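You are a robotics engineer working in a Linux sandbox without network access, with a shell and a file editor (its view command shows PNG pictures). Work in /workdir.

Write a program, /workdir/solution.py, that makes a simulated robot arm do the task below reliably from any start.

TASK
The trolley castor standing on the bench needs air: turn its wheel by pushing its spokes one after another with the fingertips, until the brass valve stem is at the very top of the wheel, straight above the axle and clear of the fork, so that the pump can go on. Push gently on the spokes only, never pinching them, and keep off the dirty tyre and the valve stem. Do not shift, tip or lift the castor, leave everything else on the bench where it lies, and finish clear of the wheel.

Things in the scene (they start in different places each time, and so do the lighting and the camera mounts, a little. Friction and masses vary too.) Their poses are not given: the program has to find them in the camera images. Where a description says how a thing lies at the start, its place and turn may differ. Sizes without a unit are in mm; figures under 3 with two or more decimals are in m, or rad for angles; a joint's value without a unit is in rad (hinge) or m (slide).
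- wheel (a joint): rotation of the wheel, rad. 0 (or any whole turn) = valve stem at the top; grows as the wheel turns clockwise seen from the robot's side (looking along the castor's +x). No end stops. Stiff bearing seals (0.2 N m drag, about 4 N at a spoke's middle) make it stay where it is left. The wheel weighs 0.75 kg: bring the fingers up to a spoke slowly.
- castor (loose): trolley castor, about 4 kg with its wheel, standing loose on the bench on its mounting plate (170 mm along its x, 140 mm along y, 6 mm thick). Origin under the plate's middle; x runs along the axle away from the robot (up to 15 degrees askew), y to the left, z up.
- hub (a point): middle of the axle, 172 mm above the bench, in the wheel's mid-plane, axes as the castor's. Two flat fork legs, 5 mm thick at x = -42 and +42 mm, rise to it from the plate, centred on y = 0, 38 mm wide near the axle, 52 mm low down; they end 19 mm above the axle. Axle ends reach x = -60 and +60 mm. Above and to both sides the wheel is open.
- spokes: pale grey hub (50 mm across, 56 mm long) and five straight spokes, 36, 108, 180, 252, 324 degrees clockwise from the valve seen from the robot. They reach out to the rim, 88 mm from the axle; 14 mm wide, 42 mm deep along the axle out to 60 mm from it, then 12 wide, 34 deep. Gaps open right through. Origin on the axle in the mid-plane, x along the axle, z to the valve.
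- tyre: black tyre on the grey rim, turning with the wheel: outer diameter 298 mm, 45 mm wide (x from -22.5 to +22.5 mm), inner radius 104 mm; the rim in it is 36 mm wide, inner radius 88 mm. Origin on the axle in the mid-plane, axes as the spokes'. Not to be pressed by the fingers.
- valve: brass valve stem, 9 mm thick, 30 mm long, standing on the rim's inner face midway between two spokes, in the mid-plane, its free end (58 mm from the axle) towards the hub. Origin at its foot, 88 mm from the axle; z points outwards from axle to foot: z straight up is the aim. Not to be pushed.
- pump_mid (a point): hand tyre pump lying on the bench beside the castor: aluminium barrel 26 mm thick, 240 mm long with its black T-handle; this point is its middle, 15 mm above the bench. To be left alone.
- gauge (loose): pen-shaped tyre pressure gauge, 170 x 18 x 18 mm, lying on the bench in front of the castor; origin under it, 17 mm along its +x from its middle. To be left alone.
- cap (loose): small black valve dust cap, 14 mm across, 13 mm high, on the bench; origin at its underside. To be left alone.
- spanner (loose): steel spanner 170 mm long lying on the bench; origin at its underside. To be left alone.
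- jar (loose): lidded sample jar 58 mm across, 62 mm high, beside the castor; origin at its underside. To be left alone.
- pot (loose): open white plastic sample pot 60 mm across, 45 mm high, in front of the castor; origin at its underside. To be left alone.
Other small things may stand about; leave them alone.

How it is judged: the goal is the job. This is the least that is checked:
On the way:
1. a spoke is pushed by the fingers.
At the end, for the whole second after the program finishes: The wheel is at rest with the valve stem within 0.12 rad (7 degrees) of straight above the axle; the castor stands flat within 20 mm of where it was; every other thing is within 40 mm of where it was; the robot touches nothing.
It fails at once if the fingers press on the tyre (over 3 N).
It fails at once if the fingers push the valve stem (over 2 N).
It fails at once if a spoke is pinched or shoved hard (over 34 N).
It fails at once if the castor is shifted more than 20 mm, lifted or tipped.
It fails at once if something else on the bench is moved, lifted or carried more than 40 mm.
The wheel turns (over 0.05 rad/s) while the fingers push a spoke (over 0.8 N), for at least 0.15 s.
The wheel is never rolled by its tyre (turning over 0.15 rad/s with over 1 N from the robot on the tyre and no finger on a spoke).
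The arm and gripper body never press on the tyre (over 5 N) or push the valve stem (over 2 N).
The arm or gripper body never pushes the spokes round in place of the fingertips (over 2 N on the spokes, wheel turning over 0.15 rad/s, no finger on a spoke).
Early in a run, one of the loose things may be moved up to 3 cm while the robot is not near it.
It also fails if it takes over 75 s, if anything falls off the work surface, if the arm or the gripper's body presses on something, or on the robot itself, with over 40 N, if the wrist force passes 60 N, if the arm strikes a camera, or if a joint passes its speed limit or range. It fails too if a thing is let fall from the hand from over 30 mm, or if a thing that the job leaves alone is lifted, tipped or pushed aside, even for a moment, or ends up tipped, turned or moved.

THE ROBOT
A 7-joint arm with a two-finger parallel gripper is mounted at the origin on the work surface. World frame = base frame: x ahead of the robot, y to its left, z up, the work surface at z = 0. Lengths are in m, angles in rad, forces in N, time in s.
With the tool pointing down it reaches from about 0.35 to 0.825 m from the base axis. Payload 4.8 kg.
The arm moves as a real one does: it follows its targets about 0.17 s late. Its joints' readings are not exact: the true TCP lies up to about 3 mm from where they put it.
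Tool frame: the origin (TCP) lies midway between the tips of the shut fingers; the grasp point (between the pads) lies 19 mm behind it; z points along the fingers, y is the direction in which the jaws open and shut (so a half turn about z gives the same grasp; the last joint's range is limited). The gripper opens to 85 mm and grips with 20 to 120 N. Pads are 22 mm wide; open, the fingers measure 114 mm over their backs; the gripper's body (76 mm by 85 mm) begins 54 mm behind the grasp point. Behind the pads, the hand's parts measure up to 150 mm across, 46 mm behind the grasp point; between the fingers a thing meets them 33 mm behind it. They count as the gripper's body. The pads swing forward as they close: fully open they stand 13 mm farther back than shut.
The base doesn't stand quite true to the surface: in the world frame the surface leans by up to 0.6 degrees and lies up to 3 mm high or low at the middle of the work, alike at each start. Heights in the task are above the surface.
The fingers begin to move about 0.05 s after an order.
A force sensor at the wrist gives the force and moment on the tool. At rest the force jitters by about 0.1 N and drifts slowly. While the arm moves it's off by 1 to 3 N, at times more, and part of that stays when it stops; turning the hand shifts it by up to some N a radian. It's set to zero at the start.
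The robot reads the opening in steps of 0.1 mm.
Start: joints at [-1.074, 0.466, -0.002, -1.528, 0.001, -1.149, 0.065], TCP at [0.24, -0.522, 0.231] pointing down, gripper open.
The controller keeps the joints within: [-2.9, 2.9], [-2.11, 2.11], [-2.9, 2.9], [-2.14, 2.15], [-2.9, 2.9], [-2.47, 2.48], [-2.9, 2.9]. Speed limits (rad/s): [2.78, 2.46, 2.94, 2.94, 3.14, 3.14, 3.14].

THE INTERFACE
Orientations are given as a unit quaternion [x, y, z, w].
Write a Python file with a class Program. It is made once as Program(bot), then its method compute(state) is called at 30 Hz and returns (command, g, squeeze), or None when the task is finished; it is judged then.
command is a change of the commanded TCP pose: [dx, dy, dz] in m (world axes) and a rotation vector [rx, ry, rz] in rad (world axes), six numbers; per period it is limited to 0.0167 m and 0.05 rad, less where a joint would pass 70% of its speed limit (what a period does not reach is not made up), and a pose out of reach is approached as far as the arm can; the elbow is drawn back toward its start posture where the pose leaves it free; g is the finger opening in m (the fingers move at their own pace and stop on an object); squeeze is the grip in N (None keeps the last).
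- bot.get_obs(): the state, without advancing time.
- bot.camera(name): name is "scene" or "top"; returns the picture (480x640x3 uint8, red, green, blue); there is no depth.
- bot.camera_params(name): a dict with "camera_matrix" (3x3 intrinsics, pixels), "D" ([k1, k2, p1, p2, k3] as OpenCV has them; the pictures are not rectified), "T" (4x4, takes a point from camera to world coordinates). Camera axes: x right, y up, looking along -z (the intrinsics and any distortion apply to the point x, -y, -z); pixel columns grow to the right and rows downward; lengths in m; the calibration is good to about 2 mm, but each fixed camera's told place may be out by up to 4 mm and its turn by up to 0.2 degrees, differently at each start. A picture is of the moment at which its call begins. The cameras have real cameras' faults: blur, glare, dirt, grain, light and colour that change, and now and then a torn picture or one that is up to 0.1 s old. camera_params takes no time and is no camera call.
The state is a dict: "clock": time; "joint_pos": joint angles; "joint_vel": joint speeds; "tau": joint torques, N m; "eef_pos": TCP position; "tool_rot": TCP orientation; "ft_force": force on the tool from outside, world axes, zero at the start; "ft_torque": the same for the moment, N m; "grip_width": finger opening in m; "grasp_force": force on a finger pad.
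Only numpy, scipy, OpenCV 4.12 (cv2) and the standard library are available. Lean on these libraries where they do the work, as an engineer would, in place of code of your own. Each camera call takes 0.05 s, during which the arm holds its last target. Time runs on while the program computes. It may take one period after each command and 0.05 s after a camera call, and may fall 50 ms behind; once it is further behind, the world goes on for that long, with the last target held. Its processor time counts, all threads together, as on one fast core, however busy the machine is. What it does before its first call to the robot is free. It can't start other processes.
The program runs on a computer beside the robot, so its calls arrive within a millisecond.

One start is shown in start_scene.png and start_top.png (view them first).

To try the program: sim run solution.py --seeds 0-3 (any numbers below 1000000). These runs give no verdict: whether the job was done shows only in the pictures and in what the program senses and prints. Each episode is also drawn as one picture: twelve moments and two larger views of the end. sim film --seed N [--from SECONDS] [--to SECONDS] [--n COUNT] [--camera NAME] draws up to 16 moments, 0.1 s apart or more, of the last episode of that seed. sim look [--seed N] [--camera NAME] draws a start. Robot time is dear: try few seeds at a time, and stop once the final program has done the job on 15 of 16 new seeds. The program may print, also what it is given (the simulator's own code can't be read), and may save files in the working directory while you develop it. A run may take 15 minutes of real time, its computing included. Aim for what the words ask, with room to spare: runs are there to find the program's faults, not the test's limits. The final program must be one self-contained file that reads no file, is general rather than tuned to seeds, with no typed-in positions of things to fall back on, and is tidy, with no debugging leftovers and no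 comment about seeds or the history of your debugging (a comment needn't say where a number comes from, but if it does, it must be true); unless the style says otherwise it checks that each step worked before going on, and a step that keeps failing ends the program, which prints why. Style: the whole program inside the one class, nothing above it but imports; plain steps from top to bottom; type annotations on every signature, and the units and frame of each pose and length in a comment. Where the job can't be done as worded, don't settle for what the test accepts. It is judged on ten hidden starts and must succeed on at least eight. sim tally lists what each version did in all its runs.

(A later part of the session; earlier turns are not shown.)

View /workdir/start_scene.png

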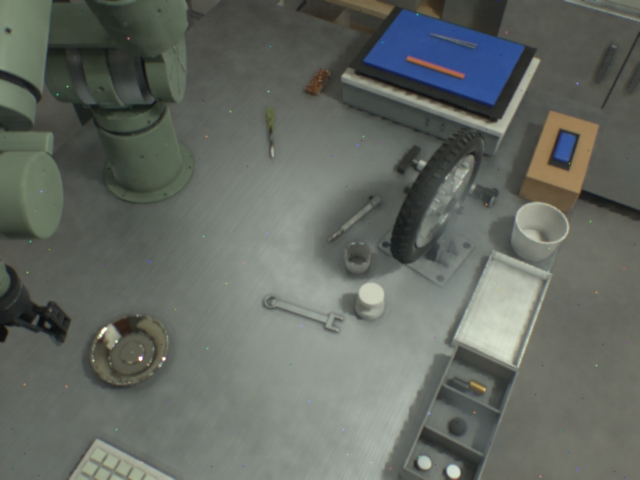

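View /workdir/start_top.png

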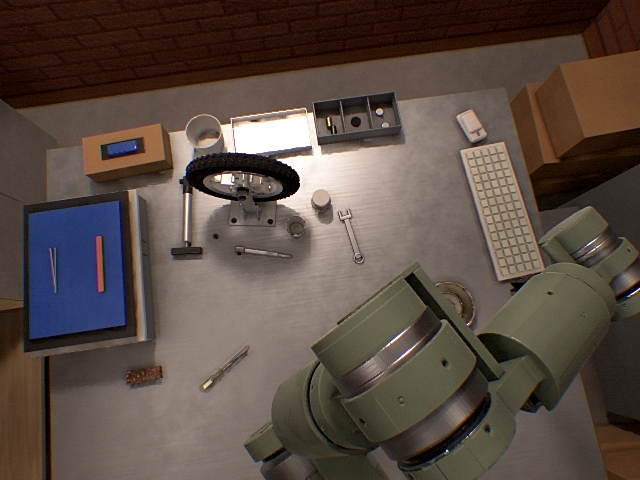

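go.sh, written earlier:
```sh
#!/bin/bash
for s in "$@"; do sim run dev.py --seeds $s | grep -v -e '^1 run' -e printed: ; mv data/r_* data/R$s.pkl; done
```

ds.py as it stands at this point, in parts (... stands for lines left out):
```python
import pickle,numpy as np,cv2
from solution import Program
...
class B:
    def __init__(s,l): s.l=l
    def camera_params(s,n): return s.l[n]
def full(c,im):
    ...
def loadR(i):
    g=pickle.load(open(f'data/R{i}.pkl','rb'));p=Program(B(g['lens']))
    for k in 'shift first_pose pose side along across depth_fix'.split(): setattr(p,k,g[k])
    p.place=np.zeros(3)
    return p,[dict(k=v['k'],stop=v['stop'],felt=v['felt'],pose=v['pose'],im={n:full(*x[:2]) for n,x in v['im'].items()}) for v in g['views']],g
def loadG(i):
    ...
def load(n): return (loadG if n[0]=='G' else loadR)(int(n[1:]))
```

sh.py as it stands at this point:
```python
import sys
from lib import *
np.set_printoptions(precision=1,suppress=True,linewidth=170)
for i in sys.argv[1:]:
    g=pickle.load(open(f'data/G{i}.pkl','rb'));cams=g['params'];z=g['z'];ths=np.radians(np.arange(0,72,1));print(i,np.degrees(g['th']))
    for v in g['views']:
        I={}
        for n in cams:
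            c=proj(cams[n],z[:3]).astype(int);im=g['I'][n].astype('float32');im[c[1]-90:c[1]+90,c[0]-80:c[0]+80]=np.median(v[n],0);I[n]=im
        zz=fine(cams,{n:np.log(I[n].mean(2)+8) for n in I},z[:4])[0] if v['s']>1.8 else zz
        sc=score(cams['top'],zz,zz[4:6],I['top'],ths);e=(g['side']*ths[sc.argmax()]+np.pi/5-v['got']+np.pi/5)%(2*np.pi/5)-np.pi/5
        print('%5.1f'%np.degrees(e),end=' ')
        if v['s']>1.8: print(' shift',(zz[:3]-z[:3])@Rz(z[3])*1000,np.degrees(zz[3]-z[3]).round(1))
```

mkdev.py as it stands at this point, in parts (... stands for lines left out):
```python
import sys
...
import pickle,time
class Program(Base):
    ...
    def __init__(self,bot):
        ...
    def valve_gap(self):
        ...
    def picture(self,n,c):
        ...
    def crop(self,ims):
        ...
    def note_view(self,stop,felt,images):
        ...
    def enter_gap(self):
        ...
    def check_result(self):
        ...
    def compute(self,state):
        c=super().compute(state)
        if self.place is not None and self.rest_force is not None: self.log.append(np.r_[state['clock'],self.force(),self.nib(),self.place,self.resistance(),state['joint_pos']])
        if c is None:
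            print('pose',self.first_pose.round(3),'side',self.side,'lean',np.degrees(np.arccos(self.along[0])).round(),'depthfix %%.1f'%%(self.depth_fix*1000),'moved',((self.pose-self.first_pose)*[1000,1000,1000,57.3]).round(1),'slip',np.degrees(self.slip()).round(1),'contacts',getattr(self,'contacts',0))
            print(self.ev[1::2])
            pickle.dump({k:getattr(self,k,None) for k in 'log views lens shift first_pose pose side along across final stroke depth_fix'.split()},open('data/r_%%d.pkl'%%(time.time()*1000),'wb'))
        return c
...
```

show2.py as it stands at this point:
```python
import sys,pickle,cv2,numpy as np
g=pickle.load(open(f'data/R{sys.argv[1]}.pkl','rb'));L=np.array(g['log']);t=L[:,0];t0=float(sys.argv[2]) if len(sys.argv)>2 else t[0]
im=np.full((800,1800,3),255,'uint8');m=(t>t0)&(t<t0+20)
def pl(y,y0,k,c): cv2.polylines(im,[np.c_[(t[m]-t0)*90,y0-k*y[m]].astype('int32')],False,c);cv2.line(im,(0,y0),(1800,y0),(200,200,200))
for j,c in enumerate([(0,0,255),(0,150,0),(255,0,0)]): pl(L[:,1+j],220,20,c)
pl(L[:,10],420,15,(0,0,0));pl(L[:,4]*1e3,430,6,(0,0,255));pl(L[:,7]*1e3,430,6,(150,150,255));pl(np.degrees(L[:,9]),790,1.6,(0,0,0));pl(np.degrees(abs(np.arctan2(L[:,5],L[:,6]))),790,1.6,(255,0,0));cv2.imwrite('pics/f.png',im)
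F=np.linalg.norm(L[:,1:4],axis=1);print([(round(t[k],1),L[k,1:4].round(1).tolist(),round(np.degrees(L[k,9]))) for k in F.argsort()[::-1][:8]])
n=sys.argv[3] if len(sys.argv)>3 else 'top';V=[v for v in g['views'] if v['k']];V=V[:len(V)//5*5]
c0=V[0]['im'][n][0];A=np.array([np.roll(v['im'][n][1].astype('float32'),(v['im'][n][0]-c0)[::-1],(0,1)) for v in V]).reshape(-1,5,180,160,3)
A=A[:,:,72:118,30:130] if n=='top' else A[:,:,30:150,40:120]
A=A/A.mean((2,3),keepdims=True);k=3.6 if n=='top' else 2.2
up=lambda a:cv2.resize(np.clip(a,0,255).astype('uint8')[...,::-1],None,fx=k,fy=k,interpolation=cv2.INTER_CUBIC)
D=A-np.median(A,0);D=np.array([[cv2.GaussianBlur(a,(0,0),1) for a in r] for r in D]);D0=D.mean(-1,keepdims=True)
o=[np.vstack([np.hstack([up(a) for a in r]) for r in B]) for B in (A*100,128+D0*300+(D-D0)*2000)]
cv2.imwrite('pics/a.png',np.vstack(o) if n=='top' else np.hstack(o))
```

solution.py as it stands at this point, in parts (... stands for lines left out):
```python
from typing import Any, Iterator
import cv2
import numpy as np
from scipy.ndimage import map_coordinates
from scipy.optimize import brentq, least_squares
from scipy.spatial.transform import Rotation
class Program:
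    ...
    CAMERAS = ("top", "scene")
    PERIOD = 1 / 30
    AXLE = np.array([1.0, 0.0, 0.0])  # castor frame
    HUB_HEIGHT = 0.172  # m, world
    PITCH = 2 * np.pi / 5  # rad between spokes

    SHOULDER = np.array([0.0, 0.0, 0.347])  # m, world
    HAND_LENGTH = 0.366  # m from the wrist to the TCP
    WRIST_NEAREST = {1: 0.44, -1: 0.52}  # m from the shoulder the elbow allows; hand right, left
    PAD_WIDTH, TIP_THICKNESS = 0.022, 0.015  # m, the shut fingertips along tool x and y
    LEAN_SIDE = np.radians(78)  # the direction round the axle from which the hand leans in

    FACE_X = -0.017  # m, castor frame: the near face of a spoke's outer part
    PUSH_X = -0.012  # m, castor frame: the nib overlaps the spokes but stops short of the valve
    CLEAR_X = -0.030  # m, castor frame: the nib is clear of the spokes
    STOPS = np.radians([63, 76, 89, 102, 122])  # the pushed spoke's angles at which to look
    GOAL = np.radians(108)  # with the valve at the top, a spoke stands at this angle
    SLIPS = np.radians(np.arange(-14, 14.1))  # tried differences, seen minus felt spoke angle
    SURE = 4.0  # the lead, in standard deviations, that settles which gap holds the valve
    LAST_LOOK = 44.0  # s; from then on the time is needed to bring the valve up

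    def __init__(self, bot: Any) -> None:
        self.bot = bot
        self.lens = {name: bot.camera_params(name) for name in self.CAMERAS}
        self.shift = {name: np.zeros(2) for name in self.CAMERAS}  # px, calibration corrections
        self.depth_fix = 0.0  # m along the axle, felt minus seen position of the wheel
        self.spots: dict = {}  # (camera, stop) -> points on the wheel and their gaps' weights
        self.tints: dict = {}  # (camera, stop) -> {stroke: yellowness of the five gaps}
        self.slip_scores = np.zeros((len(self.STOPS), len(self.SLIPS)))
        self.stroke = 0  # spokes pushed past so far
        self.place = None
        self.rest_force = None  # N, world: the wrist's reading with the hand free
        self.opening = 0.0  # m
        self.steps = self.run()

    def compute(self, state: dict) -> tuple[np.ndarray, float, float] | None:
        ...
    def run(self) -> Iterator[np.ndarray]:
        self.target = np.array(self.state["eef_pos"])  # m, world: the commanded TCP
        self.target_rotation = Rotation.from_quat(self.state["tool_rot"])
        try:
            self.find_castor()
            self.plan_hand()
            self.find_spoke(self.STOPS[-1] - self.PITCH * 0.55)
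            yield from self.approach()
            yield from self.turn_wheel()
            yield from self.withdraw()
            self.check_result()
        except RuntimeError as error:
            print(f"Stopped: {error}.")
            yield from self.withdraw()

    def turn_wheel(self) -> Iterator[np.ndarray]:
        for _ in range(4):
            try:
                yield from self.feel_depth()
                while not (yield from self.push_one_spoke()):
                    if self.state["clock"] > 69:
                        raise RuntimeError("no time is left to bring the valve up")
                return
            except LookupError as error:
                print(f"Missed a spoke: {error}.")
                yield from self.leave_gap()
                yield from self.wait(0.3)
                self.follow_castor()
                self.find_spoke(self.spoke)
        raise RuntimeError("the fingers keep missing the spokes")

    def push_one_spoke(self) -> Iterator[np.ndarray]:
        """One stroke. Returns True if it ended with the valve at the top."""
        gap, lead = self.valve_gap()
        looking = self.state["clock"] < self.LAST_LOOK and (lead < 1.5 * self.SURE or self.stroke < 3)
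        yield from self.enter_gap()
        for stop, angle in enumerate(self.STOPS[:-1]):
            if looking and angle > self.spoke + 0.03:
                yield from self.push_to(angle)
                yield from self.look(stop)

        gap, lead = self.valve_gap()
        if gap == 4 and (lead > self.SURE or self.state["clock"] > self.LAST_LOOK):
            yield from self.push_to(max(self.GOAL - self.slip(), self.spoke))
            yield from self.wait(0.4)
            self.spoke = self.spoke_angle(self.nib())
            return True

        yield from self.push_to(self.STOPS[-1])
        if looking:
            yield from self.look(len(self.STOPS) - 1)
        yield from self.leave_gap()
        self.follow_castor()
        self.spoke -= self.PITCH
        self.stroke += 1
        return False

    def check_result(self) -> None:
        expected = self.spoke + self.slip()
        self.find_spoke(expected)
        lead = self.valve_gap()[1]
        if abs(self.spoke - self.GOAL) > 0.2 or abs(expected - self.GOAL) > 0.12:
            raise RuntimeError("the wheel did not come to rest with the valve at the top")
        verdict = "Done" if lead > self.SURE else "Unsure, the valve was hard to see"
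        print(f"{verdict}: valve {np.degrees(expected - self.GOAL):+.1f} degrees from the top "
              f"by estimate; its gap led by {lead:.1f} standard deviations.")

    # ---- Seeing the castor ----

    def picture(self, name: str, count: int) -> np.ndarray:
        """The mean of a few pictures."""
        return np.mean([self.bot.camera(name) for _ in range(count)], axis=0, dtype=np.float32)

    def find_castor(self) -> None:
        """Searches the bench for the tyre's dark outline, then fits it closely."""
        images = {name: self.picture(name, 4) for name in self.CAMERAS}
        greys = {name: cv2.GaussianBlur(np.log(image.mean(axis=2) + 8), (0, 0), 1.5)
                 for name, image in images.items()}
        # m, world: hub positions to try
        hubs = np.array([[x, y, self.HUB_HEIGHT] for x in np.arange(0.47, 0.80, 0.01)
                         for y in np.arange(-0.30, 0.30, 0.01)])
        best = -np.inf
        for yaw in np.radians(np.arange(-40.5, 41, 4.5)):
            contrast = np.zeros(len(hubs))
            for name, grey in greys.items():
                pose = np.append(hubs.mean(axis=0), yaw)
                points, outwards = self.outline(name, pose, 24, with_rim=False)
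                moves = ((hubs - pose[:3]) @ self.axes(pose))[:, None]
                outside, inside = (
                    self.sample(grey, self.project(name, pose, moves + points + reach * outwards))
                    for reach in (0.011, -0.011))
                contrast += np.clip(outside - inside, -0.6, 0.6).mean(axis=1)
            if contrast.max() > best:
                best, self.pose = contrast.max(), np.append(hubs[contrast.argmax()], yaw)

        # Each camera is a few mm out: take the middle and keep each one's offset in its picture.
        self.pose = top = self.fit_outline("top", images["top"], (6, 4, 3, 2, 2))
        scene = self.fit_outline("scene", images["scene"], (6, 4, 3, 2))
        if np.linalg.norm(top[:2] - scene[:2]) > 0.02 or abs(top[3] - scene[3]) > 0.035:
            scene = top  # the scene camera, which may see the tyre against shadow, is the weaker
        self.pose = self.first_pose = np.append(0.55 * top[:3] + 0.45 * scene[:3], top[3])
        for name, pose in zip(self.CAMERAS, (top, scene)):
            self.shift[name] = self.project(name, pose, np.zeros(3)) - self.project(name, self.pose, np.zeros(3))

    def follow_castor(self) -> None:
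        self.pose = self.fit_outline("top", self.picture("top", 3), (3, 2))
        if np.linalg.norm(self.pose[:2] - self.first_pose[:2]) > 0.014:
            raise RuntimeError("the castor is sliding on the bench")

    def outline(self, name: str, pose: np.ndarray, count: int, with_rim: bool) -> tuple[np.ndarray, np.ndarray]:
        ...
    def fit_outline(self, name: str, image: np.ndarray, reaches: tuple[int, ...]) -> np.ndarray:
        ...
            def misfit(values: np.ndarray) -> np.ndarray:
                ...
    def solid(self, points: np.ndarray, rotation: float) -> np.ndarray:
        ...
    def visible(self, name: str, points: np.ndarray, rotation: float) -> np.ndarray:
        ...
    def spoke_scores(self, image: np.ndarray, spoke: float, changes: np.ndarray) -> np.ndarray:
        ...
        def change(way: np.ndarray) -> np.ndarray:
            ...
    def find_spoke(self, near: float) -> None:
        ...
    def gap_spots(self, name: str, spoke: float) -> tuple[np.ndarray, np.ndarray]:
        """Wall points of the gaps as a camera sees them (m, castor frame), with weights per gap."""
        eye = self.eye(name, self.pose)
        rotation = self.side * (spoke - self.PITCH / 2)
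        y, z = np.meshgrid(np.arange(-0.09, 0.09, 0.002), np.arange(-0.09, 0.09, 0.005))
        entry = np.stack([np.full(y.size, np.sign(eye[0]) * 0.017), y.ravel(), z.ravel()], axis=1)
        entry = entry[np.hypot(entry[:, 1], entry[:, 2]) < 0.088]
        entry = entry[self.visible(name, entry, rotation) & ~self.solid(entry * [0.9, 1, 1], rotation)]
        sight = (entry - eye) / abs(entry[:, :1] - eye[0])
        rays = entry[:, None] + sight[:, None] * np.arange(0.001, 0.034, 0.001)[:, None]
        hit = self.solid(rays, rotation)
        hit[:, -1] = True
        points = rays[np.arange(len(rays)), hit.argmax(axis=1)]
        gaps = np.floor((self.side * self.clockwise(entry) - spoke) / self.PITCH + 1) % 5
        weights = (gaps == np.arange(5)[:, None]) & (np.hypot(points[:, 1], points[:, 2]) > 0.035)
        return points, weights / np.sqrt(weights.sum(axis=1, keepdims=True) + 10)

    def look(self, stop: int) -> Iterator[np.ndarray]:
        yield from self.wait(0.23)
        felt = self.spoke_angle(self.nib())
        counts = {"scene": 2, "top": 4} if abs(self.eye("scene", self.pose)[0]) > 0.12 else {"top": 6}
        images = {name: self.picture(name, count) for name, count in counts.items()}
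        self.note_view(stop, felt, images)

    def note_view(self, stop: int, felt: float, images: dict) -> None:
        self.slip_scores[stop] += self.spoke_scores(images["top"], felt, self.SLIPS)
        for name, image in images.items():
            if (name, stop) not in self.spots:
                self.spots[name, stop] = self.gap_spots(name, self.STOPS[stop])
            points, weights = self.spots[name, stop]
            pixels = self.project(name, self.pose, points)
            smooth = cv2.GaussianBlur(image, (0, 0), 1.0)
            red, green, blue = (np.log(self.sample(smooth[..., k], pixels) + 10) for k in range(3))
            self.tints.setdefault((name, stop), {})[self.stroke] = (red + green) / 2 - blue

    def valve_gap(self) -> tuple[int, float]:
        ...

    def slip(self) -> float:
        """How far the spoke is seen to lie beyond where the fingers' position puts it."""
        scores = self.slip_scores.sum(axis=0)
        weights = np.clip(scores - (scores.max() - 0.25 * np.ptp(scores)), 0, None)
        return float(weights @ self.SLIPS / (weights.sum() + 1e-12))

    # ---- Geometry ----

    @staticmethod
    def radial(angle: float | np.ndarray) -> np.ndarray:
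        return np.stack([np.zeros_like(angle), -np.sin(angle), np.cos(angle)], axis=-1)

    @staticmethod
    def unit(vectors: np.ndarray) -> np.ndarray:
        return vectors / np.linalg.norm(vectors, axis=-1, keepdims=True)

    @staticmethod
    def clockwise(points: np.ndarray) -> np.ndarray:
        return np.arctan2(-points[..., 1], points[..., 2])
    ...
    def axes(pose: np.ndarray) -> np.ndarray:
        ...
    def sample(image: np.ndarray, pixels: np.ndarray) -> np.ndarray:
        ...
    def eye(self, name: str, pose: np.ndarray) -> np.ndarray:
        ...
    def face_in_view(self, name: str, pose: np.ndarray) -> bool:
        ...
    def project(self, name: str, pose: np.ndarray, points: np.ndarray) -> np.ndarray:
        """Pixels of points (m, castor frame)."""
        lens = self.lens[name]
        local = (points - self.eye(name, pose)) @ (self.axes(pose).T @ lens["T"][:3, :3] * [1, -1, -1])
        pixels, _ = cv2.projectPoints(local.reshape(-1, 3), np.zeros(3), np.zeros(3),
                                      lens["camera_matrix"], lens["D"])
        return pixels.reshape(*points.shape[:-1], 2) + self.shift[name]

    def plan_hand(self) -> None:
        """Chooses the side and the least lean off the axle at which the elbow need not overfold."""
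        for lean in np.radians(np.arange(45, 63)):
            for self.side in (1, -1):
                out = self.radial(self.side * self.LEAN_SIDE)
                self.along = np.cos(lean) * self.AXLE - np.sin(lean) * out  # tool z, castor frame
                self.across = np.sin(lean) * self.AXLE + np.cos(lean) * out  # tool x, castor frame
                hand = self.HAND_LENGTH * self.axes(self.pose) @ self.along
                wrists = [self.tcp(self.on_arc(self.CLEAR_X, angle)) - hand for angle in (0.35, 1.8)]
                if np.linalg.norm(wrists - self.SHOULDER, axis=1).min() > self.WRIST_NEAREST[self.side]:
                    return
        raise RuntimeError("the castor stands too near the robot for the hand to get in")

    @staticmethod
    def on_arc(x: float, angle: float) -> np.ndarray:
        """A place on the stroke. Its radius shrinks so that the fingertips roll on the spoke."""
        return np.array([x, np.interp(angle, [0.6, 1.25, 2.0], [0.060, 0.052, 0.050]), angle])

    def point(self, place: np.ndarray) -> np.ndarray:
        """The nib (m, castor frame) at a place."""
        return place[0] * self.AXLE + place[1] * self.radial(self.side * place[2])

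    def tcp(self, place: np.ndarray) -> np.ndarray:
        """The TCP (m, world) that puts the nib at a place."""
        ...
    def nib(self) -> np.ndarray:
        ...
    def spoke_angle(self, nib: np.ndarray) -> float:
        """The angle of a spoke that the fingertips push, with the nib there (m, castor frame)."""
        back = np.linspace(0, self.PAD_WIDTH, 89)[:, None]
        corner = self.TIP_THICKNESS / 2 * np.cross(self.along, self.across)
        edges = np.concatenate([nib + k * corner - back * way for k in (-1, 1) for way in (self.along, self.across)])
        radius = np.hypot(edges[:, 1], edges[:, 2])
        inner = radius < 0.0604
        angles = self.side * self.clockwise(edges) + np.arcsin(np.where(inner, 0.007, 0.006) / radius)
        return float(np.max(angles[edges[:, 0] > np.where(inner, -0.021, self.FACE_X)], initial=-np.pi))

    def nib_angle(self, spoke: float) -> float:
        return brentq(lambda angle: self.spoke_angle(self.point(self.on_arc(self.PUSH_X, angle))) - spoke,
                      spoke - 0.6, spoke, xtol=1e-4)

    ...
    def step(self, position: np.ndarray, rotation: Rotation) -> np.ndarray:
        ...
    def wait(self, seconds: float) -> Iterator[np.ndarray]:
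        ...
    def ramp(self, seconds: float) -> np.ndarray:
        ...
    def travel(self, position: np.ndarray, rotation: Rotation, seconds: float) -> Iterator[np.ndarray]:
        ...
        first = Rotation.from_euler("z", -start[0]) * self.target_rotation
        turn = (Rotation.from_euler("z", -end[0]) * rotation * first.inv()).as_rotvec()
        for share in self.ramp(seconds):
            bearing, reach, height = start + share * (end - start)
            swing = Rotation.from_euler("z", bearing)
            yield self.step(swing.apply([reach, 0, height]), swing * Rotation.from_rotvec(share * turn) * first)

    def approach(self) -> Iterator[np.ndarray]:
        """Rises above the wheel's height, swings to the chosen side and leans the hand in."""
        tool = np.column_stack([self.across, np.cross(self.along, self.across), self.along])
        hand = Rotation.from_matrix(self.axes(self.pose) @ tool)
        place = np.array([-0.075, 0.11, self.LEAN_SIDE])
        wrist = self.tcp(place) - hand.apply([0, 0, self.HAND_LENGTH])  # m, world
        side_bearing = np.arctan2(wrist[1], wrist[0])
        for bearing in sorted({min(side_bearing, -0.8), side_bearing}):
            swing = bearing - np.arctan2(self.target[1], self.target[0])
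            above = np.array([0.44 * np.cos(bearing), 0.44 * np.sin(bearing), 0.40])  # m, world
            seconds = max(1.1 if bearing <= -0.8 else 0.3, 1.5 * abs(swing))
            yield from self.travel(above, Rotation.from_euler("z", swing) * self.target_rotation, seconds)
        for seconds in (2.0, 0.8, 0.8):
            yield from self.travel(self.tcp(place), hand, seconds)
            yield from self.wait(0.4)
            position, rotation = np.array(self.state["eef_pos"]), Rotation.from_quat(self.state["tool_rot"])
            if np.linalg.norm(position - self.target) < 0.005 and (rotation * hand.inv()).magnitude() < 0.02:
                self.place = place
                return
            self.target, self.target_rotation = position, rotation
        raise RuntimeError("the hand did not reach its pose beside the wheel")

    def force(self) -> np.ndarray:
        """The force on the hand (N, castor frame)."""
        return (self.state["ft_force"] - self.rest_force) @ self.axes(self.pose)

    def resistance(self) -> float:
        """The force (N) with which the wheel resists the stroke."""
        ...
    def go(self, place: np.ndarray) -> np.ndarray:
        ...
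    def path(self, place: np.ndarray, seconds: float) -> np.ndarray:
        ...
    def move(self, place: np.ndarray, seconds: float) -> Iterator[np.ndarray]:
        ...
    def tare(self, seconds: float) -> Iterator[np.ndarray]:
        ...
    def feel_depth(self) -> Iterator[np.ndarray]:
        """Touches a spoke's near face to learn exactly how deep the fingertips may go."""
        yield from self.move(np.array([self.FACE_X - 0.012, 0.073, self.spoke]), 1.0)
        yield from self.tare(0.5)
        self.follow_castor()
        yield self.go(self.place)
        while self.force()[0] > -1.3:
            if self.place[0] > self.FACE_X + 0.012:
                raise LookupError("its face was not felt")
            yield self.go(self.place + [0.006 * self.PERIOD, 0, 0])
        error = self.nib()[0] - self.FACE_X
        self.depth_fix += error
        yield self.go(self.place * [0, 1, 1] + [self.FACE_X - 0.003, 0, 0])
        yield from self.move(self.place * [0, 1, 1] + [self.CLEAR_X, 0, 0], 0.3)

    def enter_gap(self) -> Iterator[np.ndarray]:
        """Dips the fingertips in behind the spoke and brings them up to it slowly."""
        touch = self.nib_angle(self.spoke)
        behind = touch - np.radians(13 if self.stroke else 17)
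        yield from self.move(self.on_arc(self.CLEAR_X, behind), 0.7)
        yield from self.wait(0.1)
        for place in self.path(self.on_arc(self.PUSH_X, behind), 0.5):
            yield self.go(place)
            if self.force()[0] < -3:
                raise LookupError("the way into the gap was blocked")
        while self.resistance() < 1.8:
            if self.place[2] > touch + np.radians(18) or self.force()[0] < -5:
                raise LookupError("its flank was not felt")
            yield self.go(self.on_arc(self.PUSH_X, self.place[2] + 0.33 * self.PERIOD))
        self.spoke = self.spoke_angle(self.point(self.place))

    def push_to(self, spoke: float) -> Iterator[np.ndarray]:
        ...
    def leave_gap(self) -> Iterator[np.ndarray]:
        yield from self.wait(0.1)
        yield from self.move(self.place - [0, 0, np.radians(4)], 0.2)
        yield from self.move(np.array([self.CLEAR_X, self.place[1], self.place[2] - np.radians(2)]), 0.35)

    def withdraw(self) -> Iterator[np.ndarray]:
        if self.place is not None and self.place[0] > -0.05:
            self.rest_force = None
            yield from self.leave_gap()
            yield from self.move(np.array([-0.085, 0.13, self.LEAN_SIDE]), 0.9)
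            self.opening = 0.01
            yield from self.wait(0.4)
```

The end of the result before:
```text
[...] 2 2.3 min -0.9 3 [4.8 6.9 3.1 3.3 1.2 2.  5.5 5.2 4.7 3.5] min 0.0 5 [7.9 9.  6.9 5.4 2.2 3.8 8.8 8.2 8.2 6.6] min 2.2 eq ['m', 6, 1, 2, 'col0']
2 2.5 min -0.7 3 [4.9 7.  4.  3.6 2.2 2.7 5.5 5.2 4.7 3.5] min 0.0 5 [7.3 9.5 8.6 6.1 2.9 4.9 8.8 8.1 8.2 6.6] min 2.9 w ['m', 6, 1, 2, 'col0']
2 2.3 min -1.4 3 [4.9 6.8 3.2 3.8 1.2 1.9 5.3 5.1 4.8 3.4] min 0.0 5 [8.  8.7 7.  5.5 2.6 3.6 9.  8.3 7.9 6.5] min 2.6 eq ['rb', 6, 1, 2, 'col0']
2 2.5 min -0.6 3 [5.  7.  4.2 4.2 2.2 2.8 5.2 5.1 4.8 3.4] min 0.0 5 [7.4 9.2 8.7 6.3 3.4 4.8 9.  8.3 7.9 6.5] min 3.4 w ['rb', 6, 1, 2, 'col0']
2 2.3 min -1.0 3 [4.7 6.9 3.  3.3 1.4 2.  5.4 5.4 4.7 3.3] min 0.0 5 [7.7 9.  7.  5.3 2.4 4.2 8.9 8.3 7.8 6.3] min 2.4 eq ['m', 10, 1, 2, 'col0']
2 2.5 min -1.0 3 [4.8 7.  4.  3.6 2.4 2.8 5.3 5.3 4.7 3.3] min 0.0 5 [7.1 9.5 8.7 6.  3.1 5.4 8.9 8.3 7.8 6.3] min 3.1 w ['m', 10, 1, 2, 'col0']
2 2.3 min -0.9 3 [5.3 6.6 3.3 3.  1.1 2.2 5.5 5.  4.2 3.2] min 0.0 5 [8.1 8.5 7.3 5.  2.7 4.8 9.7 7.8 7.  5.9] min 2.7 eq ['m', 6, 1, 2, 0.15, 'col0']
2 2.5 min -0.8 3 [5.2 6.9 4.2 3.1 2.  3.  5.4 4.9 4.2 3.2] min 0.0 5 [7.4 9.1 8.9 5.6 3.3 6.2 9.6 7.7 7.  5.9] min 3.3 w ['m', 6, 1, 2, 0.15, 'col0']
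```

```bash
cd /workdir; cat > acc.py <<'E'
from ds import *
def tread(p,pose,im):
    a=np.radians(np.arange(-60,60,.25));o=0
    for x,r in((-.010,.148),(-.014,.146)):
        s=p.sample(np.log(im.mean(2)+8),p.project('top',pose,np.c_[0*a+x,-r*np.sin(a),r*np.cos(a)]));s=s-cv2.GaussianBlur(s[None],(0,0),25)[0]
        o=o+(np.exp(48j*a)*s*np.hanning(len(a))).sum()
    return o
if __name__=='__main__':
  for name in 'R25 R30 R23 R14 R1025 R16 R4'.split():
    p,V,g=load(name);h=SETS[name];T=np.zeros(5,complex);A=np.zeros(5);S=np.zeros((5,41));ch=np.radians(np.arange(-20,21))
    for v in V:
        if v['k']<1: continue
        th=p.side*(v['felt']-np.pi/5+(h+v['k'])*p.PITCH);t=tread(p,v['pose'],v['im']['top'])*np.exp(-48j*(th+np.radians(2)));T[v['stop']]+=t;A[v['stop']]+=abs(t)
        p.pose=v['pose'];S[v['stop']]+=p.spoke_scores(v['im']['top'],v['felt'],ch)
    def pk(s): w=np.clip(s-(s.max()-.25*np.ptp(s)),0,None);return np.degrees(w@ch/w.sum())
    print(name,'tread',np.degrees(np.angle(T))/48*p.side%7.5,(abs(T)/A).min().round(2),'vis',np.array([pk(s) for s in S]),pk(S.sum(0)).round(1))
E
python3 acc.py
```

```text
R25 tread [2.5 3.5 7.5 4.7 2.9] 0.92 vis [9.4 6.9 4.  1.9 6.1] 5.9
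R30 tread [1.8 2.5 7.1 4.3 1.6] 0.92 vis [ 7.9  3.8  3.  -0.1  1.4] 3.3
R23 tread [0.2 0.8 6.4 4.6 2. ] 0.68 vis [13.   5.2  4.2  1.   2.8] 4.5
R14 tread [6.1 0.6 7.3 5.2 6. ] 0.93 vis [ 4.8  5.7  2.5  2.2 14.2] 4.9
R1025 tread [1.7 3.  0.5 5.  3.5] 0.86 vis [13.3  5.9  4.4  1.5  1.1] 4.8
R16 tread [2.1 2.3 6.8 4.1 2.1] 0.93 vis [11.5  9.7  4.8  4.2 -6.4] 6.9
R4 tread [4.5 6.2 3.2 1.6 2. ] 0.4 vis [ 2.7  5.2 -1.3 -2.7 -0.2] 1.3
```

```bash
cd /workdir; cat > geo.py <<'E'
from acc import *
from scipy.optimize import least_squares
U={'R25':(10,11,7.5,4.7,2.9),'R30':(9.3,10,7.1,4.3,1.6),'R23':(7.7,8.3,6.4,4.6,2),'R14':(6.1,8.1,7.3,5.2,6),'R1025':(9.2,10.5,8,5,3.5),'R16':(9.6,9.8,6.8,4.1,2.1)}
data=[]
for name,u in U.items():
    p,V,g=load(name);L=np.array(g['log']);f=np.array([p.spoke_angle(n) for n in L[:,4:7]]);rows=[]
    for m in range(5):
        W=[v for v in V if v['stop']==m and v['k']]
        rows.append((np.mean([L[abs(f-v['felt']).argmin(),4:7] for v in W],0),np.mean([v['felt'] for v in W])+np.radians(u[m]-1.75)))
    data.append((p,rows))
def ang(p,nib,h0,k):
    back=np.linspace(0,.022,2001)[:,None];t=np.cross(p.along,p.across);t=t*np.sign(-t[2])
    e=np.r_[nib+h0*t-back*p.across,nib+np.minimum(h0+k*back,.0145)*t-back*p.along];r=np.hypot(e[:,1],e[:,2]);i=r<.0604
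    return (p.side*p.clockwise(e)+np.arcsin(np.where(i,.007,.006)/r))[e[:,0]>np.where(i,-.021,-.017)].max()
def res(x):
    o=[np.degrees(ang(p,n-[0,x[2+2*j]*1e-3,x[3+2*j]*1e-3],x[0]*1e-3,x[1])-t) for j,(p,rows) in enumerate(data) for n,t in rows]
    return np.r_[o,x[2::2]/3*.5,x[3::2]/2*.5]
o=least_squares(res,np.r_[9,.3,np.zeros(12)+.1],diff_step=.03);np.set_printoptions(precision=2);print(o.x[:2],o.x[2:].reshape(-1,2).T,o.fun[:30].reshape(-1,5),sep='\n')
E
python3 geo.py
```

```text
[8.62 2.74]
[[ 1.8   2.36 -0.15 -5.01  0.3   1.93]
 [ 1.17  0.3  -0.81 -0.34  1.13  0.32]]
[[ 0.25 -0.68  0.46 -0.06 -0.02]
 [ 0.23 -0.54  0.25  0.04  0.01]
 [ 0.25 -0.31  0.25 -0.18  0.05]
 [ 0.5  -0.35  0.03 -0.08  0.01]
 [ 0.63 -0.46 -0.14 -0.45  0.53]
 [ 0.03 -0.34  0.36 -0.05 -0.01]]
```

```bash
cd /workdir; python3 - <<'E'
import pickle,numpy as np
for i in (25,30,23,16,14):
    g=pickle.load(open(f'data/R{i}.pkl','rb'));L=np.array(g['log']);print(i,abs(L[:,11:]).max(0).round(2),'xmax',L[100:,4].max().round(4))
for i in (18,2):
    g=pickle.load(open(f'data/G{i}.pkl','rb'));Q=np.array([l[0]['joint_pos'] for l in g['log']]);print(i,abs(Q[:200]).max(0).round(2),abs(Q[260:]).max(0).round(2))
E
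python3 - <<'E'
s=open('/workdir/solution.py').read()
def cut(a,b,new):
    global s
    i=s.index(a);j=s.index(b,i);s=s[:i]+new+s[j:]
def rep(a,b):
    global s
    assert a in s,a
    s=s.replace(a,b)
rep("    PAD_WIDTH, TIP_THICKNESS = 0.022, 0.015  # m, the shut fingertips along tool x and y\n",
"""    PAD_WIDTH = 0.022  # m, along tool x
    TIP_HALF, BACK_HALF = 0.0086, 0.0145  # m along tool y: a shut finger at its tip, and behind it
""")
cut("    SURE = 4.0","    def __init__",'''    SURE = 3.5  # the lead, in standard deviations, that settles which gap holds the valve
    LAST_LOOK = 47.0  # s; the time after this is needed to bring the valve up

''')
rep("        self.stroke = 0 ","        self.early: list[float] = []  # rad: where each next spoke was felt, less where expected\n        self.stroke = 0 ")
cut("            self.find_castor()\n","            yield from self.turn_wheel()",'''            self.find_castor()
            self.plan_hand((1, -1))
            self.find_spoke(self.FIRST_SPOKE)
            yield from self.swing_round()
            yield from self.lean_in()
            if self.castor_was_moved():
                self.plan_hand((self.side,))
                self.find_spoke(self.FIRST_SPOKE)
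                yield from self.lean_in()
''')
rep("    GOAL = ","    FIRST_SPOKE = np.radians(82)  # the job starts with the spoke nearest to this angle\n    GOAL = ")
cut("        gap, lead = self.valve_gap()\n        looking","        yield from self.leave_gap()\n        self.follow_castor()\n        self.spoke -=",'''        yield from self.enter_gap()
        for stop, angle in enumerate(self.STOPS[:-1]):
            if angle > self.spoke + 0.03 and self.must_look():
                yield from self.push_to(angle)
                yield from self.look(stop)

        gap, lead = self.valve_gap()
        if gap == 4 and (lead > self.SURE or self.state["clock"] > self.LAST_LOOK - 5):
            yield from self.push_to(max(self.GOAL - self.slip(), self.spoke))
            yield from self.wait(0.4)
            self.spoke = self.spoke_angle(self.nib())
            return True

        yield from self.push_to(self.STOPS[-1])
        if self.must_look():
            yield from self.look(len(self.STOPS) - 1)
''')
rep("    def check_result(",'''    def must_look(self) -> bool:
        return self.state["clock"] < self.LAST_LOOK and (self.stroke < 3 or self.lead < 1.5 * self.SURE)

    def check_result(''')
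rep('''        gap, lead = self.valve_gap()
        if gap == 4 and (lead >''','''        gap, self.lead = self.valve_gap()
        if gap == 4 and (self.lead >''')
rep('''        lead = self.valve_gap()[1]
''','')
rep('"Done" if lead >','"Done" if self.lead >');rep("{lead:.1f}","{self.lead:.1f}")
rep("        self.place = None\n","        self.lead = 0.0  # standard deviations by which the likeliest gap leads\n        self.place = None\n")
cut("    def find_castor(","        # Each camera is a few mm out",'''    def search(self, images: dict, middle: np.ndarray, spread: list[float]) -> np.ndarray:
        """The pose, within a spread [x, y, yaw] (m, rad, world), with the clearest dark outline."""
        greys = {name: cv2.GaussianBlur(np.log(image.mean(axis=2) + 8), (0, 0), 1.5)
                 for name, image in images.items()}
        moves = np.array([[x, y, 0] for x in np.arange(-spread[0], spread[0] + 1e-6, 0.01)
                          for y in np.arange(-spread[1], spread[1] + 1e-6, 0.01)])
        found = []
        for turn in np.arange(-spread[2], spread[2] + 1e-6, 0.08):
            pose = middle + [0, 0, 0, turn]
            contrast = np.zeros(len(moves))
            for name, grey in greys.items():
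                points, outwards = self.outline(name, pose, 24, with_rim=False)
                points = points + (moves @ self.axes(pose))[:, None]
                outside, inside = (self.sample(grey, self.project(name, pose, points + reach * outwards))
                                   for reach in (0.011, -0.011))
                contrast += np.clip(outside - inside, -0.6, 0.6).mean(axis=1)
            found.append((contrast.max(), pose + np.append(moves[contrast.argmax()], 0)))
        return max(found, key=lambda entry: entry[0])[1]

    def find_castor(self) -> None:
        """Searches the bench ahead of the robot for the tyre, then fits its outline closely."""
        images = {name: self.picture(name, 4) for name in self.CAMERAS}
        self.pose = self.search(images, np.array([0.63, 0, self.HUB_HEIGHT, 0]), [0.17, 0.30, 0.72])

''')
rep("    def follow_castor(",'''    def castor_was_moved(self) -> bool:
        """Finds the castor afresh, in case someone moved it while the hand was on its way."""
        image = self.picture("top", 3)
        self.pose = self.search({"top": image}, self.pose, [0.05, 0.05, 0.24])
        self.pose = self.fit_outline("top", image, (6, 4, 3, 2, 2))
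        moved = np.linalg.norm((self.pose - self.first_pose) * [1, 1, 1, 0.15]) > 0.004
        self.first_pose = self.pose
        return bool(moved)

    def follow_castor(''')
cut("        gaps = np.floor(","    def look(",'''        gaps = (np.floor((self.side * self.clockwise(entry) - spoke) / self.PITCH + 1) % 5).astype(int)

        # Lines of sight that pass close to where a valve would stand count for more.
        stems = self.radial(rotation + self.side * self.PITCH * gaps)
        misses = [np.linalg.norm(np.cross(radius * stems - points, self.unit(sight)), axis=1)
                  for radius in np.arange(0.058, 0.089, 0.005)]
        weights = (gaps == np.arange(5)[:, None]) * (1 + 6 * np.exp(-(np.min(misses, axis=0) / 0.007) ** 2))
        weights *= np.hypot(points[:, 1], points[:, 2]) > 0.035
        return points, weights / np.sqrt((weights ** 2).sum(axis=1, keepdims=True) + 10)

''')
rep('''counts = {"scene": 2, "top": 4} if abs(self.eye("scene", self.pose)[0]) > 0.12 else {"top": 6}''','''counts = {"scene": 2, "top": 4} if self.trust("scene") > 0.3 else {"top": 6}''')
rep("    def look(",'''    def trust(self, name: str) -> float:
        """A camera's say on the valve: the more edge-on the scene camera's view, the less."""
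        return 1.0 if name == "top" else min(abs(self.eye(name, self.first_pose)[0]) / 0.3, 1.3) ** 2

    def look(''')
cut("            smooth = cv2.GaussianBlur(image","    # ---- Geometry",'''            red, blue = (self.sample(cv2.GaussianBlur(image[..., k], (0, 0), 1.4), pixels) for k in (0, 2))
            self.tints.setdefault((name, stop), {})[self.stroke] = np.log((red + 10) / (blue + 10))

    def valve_gap(self) -> tuple[int, float]:
        """The valve's gap, counted onwards from the fingers' own, and its lead over the next best."""
        rows = {name: [] for name in self.CAMERAS}
        for (name, stop), views in self.tints.items():
            if len(views) > 1:
                excess = np.array(list(views.values()))
                excess -= excess.mean(axis=0)
                excess -= np.median(excess, axis=1, keepdims=True)
                excess /= 1.48 * np.median(abs(excess)) + 1e-9
                excess += 0.3 * np.clip(excess, 0, 8) ** 2  # small, strong spots count for more
                per_gap = (excess - excess.mean(axis=0)) @ self.spots[name, stop][1].T
                per_gap -= per_gap.mean(axis=1, keepdims=True)
                rows[name] += [np.roll(row, self.stroke - stroke) for stroke, row in zip(views, per_gap)]
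        votes, variance = np.zeros(5), 1e-9
        for name, seen in rows.items():
            if len(seen) >= 8:
                noise = np.sqrt(len(seen)) * 1.48 * np.median(np.abs(seen)) + 1e-9
                votes += self.trust(name) * np.sum(seen, axis=0) / noise
                variance += 2 * self.trust(name) ** 2
        second, best = np.sort(votes)[-2:]
        return int(votes.argmax()), float((best - second) / np.sqrt(variance))

    def slip(self) -> float:
        """How far the spoke, near the goal, lies beyond where the fingers' position puts it.

        Sight and touch are about equally exact, so half of their mean difference is taken. Spokes
        felt early or late show how the difference grows along the stroke.
        """
        scores = self.slip_scores
        weights = np.clip(scores - (scores.max() - 0.25 * np.ptp(scores)), 0, None)
        growth = np.median(self.early) / self.PITCH if self.early else 0.0
        return float(0.5 * weights @ self.SLIPS / (weights.sum() + 1e-12) + growth * (self.GOAL - self.STOPS.mean()))

''')
rep("np.zeros((len(self.STOPS), len(self.SLIPS)))","np.zeros(len(self.SLIPS))");rep("self.slip_scores[stop] +=","self.slip_scores +=")
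rep("def plan_hand(self)","def plan_hand(self, sides: tuple[int, ...])");rep("for self.side in (1, -1):","for self.side in sides:")
cut("    @staticmethod\n    def on_arc","    def point(",'''    def on_arc(self, x: float, angle: float) -> np.ndarray:
        """A place on the stroke. The radius keeps the tip inside the spoke's step, shrinks so that
        friction offsets the sideways push, and grows outside the wheel to clear the fork."""
        radius = np.interp(angle, [0.5, 1.2, 2.0], [0.060, 0.052, 0.050]) + (self.PUSH_X - x) / 3
        return np.array([x, radius, angle])

''')
cut("        corner = self.TIP_THICKNESS","        radius = np.hypot(edges",'''        down = self.radial(self.side * (self.LEAN_SIDE + np.pi / 2))
        edges = np.concatenate([nib + self.TIP_HALF * down - back * self.across,
                                nib + self.BACK_HALF * down - (back + 0.002) * self.along])
''')
rep("spoke - 0.6, spoke, xtol","spoke - 0.7, spoke, xtol")
cut("    def approach(","    def force(",'''    def hand(self) -> Rotation:
        """The tool's working orientation (world)."""
        tool = np.column_stack([self.across, np.cross(self.along, self.across), self.along])
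        return Rotation.from_matrix(self.axes(self.pose) @ tool)

    def swing_round(self) -> Iterator[np.ndarray]:
        """Rises above the wheel's height and swings, pointing down, to the chosen side."""
        wrist = self.tcp(self.STANDOFF) - self.hand().apply([0, 0, self.HAND_LENGTH])  # m, world
        side_bearing = np.arctan2(wrist[1], wrist[0])
        for bearing in sorted({min(side_bearing, -0.8), side_bearing}):
            swing = bearing - np.arctan2(self.target[1], self.target[0])
            above = np.array([0.44 * np.cos(bearing), 0.44 * np.sin(bearing), 0.40])  # m, world
            seconds = max(1.1 if bearing <= -0.8 else 0.3, 1.5 * abs(swing))
            yield from self.travel(above, Rotation.from_euler("z", swing) * self.target_rotation, seconds)

    def lean_in(self) -> Iterator[np.ndarray]:
        """Brings the hand to its working orientation, at a distance from the wheel."""
        for _ in range(3):
            turn = (self.hand() * self.target_rotation.inv()).magnitude()
            yield from self.travel(self.tcp(self.STANDOFF), self.hand(), 0.7 + 0.9 * turn)
            yield from self.wait(0.4)
            position, rotation = np.array(self.state["eef_pos"]), Rotation.from_quat(self.state["tool_rot"])
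            if np.linalg.norm(position - self.target) < 0.005 and (rotation * self.hand().inv()).magnitude() < 0.02:
                self.place = self.STANDOFF
                return
            self.target, self.target_rotation = position, rotation
        raise RuntimeError("the hand did not reach its pose beside the wheel")

''')
rep("    FACE_X = ","    STANDOFF = np.array([-0.08, 0.12, LEAN_SIDE])  # the place where the hand waits\n    FACE_X = ")
rep("np.array([-0.085, 0.13, self.LEAN_SIDE])","self.STANDOFF")
rep("0.073, self.spoke","0.072, self.spoke")
rep("13 if self.stroke else 17","12 if self.stroke else 16")
rep('''        self.spoke = self.spoke_angle(self.point(self.place))
''','''        if np.isclose(self.spoke, self.STOPS[-1] - self.PITCH):
            self.early.append(self.spoke_angle(self.nib()) - self.spoke)
        self.spoke = self.spoke_angle(self.point(self.place))
''')
rep("self.move(np.array([self.CLEAR_X, self.place[1], self.place[2] - np.radians(2)]), 0.35)","self.move(self.on_arc(self.CLEAR_X, self.place[2] - np.radians(2)), 0.35)")
open('/workdir/solution.py','w').write(s)
s=open('/workdir/mkdev.py').read()
s=s.replace("print(self.ev[1::2])","print(self.ev)")
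open('/workdir/mkdev.py','w').write(s)
E
cat > fin.py <<'E'
import sys
from acc import *
tiles=[]
for i in sys.argv[1:]:
    p,V,g=loadR(int(i));L=np.array(g['log'])
    if not g['final']: print(i,'no final');continue
    f=g['final'];im={n:full(*x[:2]) for n,x in f['im'].items()};t=tread(p,p.pose,im['top'])
    est=p.side*(f['felt']+f['slip']-p.GOAL);e=est+np.angle(t*np.exp(-48j*(est+np.radians(3.75))))/48
    print(i,'side',p.side,'tread says %.1f deg (own estimate %.1f), strength %.1f'%(np.degrees(e),np.degrees(est),abs(t)),'q4 %.2f xmax %.1f'%(abs(L[:,14]).max(),L[L[:,7]==p.PUSH_X,4].max()*1e3))
    row=[]
    for n,w,h,k in(('top',55,30,5),('scene',35,60,2.5)):
        c=p.project(n,p.pose,np.zeros(3)).astype(int);a=im[n][c[1]-h:c[1]+h,c[0]-w:c[0]+w,::-1];a=cv2.resize(np.clip(a*190/np.percentile(a[h-10:h+10,w-15:w+15],90),0,255).astype('uint8'),None,fx=k,fy=k,interpolation=cv2.INTER_CUBIC);row.append(a)
    tiles.append(np.hstack(row));cv2.putText(tiles[-1],i,(5,20),0,.7,(0,0,255),2)
tiles+=[tiles[0]*0]*(len(tiles)%2);cv2.imwrite('pics/a.png',np.vstack([np.hstack(tiles[k:k+2]) for k in range(0,len(tiles),2)]))
E
python3 mkdev.py False; ./go.sh 12 15 20 0; python3 fin.py 12 15 20 0
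```

View /workdir/pics/a.png

```text
25 [1.26 0.94 0.43 1.97 1.15 1.34 1.22] xmax -0.0088
30 [1.26 0.96 0.42 2.03 1.23 1.28 1.27] xmax -0.009
23 [1.05 0.91 0.4  2.02 1.28 1.25 1.26] xmax -0.0095
16 [1.08 0.91 0.42 2.04 1.23 1.29 1.25] xmax -0.0077
14 [1.03 0.99 0.52 1.84 1.07 1.33 1.08] xmax -0.0097
18 [1.07 0.98 0.51 1.98 1.11 1.56 1.37] [1.19 1.18 0.55 1.91 1.03 1.31 1.26]
2 [1.07 0.86 0.37 1.94 1.14 1.46 1.21] [1.03 0.88 0.4  2.04 1.24 1.31 1.2 ]
seed 12: ran (36.16 s, 2.06 s of it while the program computed)
  peaks (forces smoothed over 0.04 s; joint_speed as a share of its limit): {'wrist_N': 6.86, 'joint_speed': 0.39}
    Done: valve -0.6 degrees from the top by estimate; its gap led by 4.5 standard deviations.
    seen final -0.6
    pose [ 0.559  0.023  0.172 -0.109] side -1 lean 59.0 depthfix 0.8 moved [ 0.1 -0.2  0.  -0. ] slip 1.4 contacts [-0.8, 0.0, 0.3]
    [(0, 0, 0.0), (1, 0, 0.0), (2, 4, 4.5)]
seed 12 drawn, picture: /workdir/pics/film_47_12.png
seed 15: stopped at 7.86 s: the arm or the gripper's body pressed on something with over 40 N (arm wrist1 on lightbox_c4) (7.86 s, 1.62 s of it while the program computed)
  peaks (forces smoothed over 0.04 s; joint_speed as a share of its limit): {'wrist_N': 6.39, 'joint_speed': 0.41}
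seed 15 drawn, picture: /workdir/pics/film_48_15.png
seed 20: ran (62.5 s, 2.05 s of it while the program computed)
  peaks (forces smoothed over 0.04 s; joint_speed as a share of its limit): {'wrist_N': 6.58, 'joint_speed': 0.39}
    Done: valve -1.5 degrees from the top by estimate; its gap led by 7.7 standard deviations.
    seen final -1.5
    pose [ 0.56  -0.06   0.172 -0.256] side -1 lean 58.0 depthfix 0.1 moved [ 0.3 -0.2  0.  -0.1] slip 1.9 contacts [-0.8, 0.8, 1.4, 1.5, 1.9, 1.0, 0.9, 0.9]
    [(0, 0, 0.0), (1, 0, 0.0), (2, 4, 3.1), (3, 0, 7.7), (4, 1, 7.7), (5, 2, 7.7), (6, 3, 7.7), (7, 4, 7.7)]
seed 20 drawn, picture: /workdir/pics/film_49_20.png
seed 0: ran (55.4 s, 1.97 s of it while the program computed)
  peaks (forces smoothed over 0.04 s; joint_speed as a share of its limit): {'wrist_N': 7.72, 'joint_speed': 0.35}
    Done: valve -1.1 degrees from the top by estimate; its gap led by 6.5 standard deviations.
    seen final -5.1
    pose [0.644 0.086 0.172 0.268] side 1 lean 45.0 depthfix 1.0 moved [0.4 0.3 0.  0.2] slip -0.5 contacts [2.7, -0.9, 0.7, 0.6, 0.3, 0.2, 0.2]
    [(0, 0, 0.0), (1, 4, 2.9), (2, 0, 5.7), (3, 1, 6.5), (4, 2, 6.5), (5, 3, 6.5), (6, 4, 6.5)]
seed 0 drawn, picture: /workdir/pics/film_50_0.png
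12 side -1 tread says -1.1 deg (own estimate 0.6), strength 20.9 q4 1.90 xmax -9.5
mv: cannot stat 'data/r_*': No such file or directory
Traceback (most recent call last):
  File "/workdir/fin.py", line 5, in <module>
    p,V,g=loadR(int(i));L=np.array(g['log'])
          ~~~~~^^^^^^^^
  File "/workdir/ds.py", line 10, in loadR
    g=pickle.load(open(f'data/R{i}.pkl','rb'));p=Program(B(g['lens']))
                  ~~~~^^^^^^^^^^^^^^^^^^^^^^^
FileNotFoundError: [Errno 2] No such file or directory: 'data/R15.pkl'
```

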